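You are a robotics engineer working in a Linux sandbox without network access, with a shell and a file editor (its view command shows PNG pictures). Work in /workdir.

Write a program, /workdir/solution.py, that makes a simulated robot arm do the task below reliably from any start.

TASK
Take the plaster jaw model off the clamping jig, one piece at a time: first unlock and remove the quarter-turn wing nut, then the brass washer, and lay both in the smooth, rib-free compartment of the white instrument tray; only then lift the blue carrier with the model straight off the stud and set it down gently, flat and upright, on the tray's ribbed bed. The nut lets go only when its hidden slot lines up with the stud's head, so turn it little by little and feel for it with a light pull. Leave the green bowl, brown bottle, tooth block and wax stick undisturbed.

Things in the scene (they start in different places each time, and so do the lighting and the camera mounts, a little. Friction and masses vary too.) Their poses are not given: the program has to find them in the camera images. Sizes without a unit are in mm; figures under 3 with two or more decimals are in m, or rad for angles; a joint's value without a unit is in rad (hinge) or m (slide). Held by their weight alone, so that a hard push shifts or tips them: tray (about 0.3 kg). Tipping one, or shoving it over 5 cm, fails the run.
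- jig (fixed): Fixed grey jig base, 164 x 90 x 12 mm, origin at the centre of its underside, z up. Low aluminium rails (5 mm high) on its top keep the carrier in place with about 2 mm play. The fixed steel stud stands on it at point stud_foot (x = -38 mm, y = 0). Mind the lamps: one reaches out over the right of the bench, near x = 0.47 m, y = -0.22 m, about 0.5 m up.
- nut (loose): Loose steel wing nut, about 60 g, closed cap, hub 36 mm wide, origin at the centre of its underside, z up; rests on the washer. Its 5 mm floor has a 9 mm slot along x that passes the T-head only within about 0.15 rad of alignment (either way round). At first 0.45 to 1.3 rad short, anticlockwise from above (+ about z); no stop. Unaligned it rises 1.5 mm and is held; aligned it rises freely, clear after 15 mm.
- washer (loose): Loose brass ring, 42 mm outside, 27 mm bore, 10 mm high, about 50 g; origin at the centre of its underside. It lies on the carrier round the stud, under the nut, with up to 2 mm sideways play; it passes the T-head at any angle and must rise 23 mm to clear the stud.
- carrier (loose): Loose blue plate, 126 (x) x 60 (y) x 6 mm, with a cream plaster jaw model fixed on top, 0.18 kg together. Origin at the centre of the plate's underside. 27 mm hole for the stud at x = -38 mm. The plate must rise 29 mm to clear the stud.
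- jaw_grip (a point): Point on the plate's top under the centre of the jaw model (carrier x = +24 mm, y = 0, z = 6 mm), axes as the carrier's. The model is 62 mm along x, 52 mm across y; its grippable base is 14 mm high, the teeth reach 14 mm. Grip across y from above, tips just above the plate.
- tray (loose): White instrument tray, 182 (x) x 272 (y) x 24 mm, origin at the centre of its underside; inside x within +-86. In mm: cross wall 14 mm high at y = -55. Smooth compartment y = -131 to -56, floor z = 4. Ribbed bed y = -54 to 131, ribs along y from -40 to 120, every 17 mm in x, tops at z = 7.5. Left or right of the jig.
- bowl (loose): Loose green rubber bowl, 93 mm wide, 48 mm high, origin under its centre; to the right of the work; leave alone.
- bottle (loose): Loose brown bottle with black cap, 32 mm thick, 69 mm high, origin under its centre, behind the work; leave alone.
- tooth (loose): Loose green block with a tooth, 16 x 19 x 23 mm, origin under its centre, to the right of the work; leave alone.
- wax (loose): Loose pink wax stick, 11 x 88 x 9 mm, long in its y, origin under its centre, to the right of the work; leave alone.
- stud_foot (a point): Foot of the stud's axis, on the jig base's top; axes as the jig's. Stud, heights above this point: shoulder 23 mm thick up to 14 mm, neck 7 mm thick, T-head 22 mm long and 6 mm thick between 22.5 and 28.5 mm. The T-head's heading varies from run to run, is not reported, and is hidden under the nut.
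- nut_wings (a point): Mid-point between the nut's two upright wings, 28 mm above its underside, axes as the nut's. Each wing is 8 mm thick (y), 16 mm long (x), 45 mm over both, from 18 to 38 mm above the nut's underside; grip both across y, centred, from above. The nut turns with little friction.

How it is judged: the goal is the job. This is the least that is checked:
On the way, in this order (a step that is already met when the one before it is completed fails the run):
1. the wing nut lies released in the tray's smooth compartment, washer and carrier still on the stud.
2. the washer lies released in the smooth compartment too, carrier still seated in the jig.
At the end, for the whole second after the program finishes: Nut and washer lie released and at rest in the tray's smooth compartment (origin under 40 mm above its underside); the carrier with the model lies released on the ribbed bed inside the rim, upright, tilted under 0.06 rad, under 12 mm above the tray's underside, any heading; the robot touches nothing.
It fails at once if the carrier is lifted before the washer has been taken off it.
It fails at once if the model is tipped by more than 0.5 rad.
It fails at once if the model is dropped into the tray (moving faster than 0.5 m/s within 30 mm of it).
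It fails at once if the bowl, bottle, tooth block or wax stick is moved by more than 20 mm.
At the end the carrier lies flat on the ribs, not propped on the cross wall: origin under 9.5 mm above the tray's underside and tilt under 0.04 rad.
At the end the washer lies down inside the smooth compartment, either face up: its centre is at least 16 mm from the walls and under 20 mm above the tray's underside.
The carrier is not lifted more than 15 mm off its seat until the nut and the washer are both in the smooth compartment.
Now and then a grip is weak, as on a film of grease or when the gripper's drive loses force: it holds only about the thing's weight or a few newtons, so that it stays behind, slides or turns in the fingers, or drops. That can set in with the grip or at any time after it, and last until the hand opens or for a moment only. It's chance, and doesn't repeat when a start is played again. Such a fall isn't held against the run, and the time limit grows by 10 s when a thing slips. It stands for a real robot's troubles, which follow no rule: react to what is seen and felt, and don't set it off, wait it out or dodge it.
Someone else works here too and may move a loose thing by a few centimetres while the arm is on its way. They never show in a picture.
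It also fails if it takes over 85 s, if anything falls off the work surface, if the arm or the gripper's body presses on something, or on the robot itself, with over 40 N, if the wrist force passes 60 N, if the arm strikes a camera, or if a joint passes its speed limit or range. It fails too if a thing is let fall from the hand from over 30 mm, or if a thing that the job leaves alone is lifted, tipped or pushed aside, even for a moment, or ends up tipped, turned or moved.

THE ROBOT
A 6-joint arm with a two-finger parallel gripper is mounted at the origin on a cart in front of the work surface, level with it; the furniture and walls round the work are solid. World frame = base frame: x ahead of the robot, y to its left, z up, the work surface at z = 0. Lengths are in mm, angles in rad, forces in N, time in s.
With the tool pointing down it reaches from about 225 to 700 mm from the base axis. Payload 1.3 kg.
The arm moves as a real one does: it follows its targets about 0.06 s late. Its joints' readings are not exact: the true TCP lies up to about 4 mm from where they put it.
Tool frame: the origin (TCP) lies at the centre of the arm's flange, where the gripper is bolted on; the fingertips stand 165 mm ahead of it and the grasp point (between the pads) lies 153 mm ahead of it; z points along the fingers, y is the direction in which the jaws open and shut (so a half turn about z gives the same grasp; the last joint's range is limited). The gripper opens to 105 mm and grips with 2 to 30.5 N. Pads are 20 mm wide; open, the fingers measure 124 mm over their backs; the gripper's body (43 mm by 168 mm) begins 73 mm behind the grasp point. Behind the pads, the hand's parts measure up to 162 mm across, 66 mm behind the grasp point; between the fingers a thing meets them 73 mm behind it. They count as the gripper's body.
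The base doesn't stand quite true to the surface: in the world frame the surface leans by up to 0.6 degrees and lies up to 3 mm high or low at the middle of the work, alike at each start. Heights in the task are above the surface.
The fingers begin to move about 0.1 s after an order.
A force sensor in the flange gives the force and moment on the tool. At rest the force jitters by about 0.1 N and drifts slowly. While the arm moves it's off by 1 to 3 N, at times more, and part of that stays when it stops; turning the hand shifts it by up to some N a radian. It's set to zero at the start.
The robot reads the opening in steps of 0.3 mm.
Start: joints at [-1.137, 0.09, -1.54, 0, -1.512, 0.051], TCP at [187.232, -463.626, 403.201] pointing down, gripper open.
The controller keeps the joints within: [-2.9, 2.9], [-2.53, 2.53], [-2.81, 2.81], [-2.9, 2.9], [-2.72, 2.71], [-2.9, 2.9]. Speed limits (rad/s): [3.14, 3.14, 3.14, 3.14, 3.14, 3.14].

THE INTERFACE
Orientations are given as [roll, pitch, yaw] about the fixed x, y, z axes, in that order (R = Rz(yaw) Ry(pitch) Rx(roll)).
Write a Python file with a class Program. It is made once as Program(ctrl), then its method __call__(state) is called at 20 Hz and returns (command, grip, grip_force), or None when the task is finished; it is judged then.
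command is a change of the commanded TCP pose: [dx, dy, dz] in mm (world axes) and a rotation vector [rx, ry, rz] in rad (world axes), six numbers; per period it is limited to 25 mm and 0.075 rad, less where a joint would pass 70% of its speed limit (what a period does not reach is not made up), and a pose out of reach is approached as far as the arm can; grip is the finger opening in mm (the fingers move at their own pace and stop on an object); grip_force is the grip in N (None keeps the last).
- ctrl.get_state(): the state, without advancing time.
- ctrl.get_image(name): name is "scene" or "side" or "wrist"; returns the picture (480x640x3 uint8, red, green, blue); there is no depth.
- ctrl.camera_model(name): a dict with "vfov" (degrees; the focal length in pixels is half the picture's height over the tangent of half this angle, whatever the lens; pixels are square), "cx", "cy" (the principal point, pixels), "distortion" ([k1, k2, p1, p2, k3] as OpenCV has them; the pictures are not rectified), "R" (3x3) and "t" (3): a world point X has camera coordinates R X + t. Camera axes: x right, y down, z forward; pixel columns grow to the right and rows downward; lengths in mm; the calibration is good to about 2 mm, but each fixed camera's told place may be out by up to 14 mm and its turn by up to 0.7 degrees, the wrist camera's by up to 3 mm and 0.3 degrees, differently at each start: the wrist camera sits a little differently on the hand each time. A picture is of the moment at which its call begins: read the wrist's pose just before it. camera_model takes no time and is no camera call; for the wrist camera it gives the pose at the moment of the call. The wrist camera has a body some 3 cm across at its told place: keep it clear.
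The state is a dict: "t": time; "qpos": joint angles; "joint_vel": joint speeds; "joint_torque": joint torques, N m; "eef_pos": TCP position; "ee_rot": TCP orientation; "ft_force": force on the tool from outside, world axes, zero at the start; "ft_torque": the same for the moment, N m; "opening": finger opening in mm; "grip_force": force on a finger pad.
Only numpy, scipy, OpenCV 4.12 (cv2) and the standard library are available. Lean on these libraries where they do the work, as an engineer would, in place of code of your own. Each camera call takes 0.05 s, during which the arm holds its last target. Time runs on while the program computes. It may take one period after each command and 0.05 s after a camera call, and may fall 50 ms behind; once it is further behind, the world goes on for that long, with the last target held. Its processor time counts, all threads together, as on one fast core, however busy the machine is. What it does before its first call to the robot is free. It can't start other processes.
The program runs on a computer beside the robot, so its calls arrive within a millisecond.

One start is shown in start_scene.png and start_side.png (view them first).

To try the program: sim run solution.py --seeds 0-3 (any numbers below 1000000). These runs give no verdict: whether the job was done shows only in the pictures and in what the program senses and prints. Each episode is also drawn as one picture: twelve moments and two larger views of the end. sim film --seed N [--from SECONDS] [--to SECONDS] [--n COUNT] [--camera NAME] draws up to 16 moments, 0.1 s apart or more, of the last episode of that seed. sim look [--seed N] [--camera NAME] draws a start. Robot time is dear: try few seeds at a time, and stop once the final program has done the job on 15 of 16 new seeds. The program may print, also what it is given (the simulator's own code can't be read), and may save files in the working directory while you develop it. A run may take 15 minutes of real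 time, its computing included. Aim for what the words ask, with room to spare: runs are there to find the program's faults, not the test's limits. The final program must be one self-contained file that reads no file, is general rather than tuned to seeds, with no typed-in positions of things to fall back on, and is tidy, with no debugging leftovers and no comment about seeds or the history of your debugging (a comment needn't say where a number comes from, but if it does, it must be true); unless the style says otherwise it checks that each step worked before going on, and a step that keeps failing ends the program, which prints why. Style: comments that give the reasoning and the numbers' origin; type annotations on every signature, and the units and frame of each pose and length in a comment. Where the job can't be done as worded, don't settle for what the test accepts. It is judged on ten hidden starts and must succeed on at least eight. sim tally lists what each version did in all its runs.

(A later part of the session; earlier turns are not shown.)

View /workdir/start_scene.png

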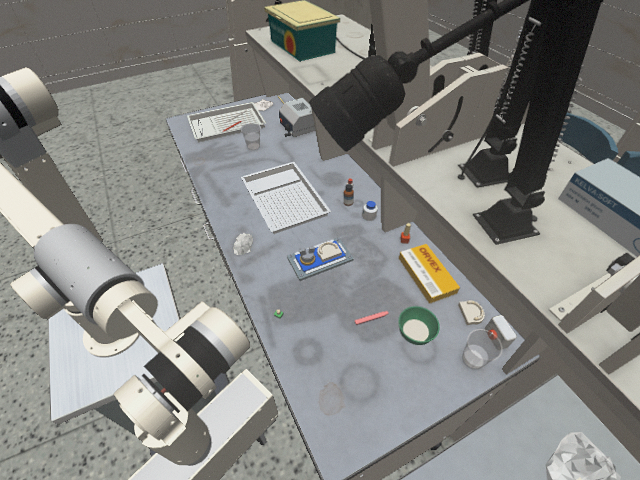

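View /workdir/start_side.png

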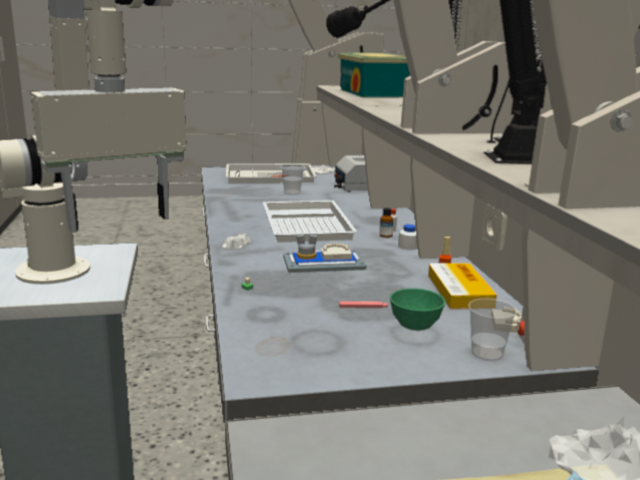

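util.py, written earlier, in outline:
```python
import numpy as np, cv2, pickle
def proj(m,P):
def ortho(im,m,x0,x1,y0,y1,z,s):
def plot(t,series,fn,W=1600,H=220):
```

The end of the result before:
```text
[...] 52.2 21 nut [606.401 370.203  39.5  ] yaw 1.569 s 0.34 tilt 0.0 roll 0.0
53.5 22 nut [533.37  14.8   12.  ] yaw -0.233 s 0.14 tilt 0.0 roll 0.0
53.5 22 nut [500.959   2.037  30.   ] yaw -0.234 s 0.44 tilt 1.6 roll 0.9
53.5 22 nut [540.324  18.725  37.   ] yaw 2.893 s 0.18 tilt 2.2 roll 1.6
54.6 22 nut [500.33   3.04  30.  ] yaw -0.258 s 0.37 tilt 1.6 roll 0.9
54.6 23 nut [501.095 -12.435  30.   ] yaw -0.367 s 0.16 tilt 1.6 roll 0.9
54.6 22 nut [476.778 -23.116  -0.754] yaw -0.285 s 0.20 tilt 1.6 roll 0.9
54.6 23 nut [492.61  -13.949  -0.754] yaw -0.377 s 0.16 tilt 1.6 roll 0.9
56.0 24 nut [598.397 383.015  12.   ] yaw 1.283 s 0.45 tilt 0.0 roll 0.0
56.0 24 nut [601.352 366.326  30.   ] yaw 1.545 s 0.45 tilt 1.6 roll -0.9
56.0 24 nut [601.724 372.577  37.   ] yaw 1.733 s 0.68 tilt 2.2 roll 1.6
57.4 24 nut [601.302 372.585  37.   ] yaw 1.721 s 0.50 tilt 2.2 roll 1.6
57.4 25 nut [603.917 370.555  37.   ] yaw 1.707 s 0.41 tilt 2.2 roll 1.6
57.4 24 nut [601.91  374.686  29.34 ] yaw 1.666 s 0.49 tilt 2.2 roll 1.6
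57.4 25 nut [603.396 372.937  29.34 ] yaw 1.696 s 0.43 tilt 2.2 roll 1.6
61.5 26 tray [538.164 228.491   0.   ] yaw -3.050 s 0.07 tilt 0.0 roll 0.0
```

View /workdir/m.png

```bash
cd /workdir; cat > vw.py <<'E'
from util import *
import sys,glob,os
f='d/r%s.pkl'%sys.argv[1] if sys.argv[1]!='-' else max(glob.glob('d/r*.pkl'),key=os.path.getmtime)
LOG,VS,EV=pickle.load(open(f,'rb'))
o=[]
for i in map(int,sys.argv[2:]):
    a=np.clip(VS[i]['image'][...,::-1]*1.3*(.7+.3*(VS[i]['free'][...,None]>0)),0,255).astype(np.uint8).copy(); cv2.putText(a,str(i),(5,20),0,.7,(0,0,255),2); o.append(a)
while len(o)%3: o.append(o[0]*0)
cv2.imwrite('m2.png',np.vstack([np.hstack(o[i:i+3]) for i in range(0,len(o),3)]))
E
python3 vw.py - 6 8 9 10 11 17 19 24 25
```

View /workdir/m2.png

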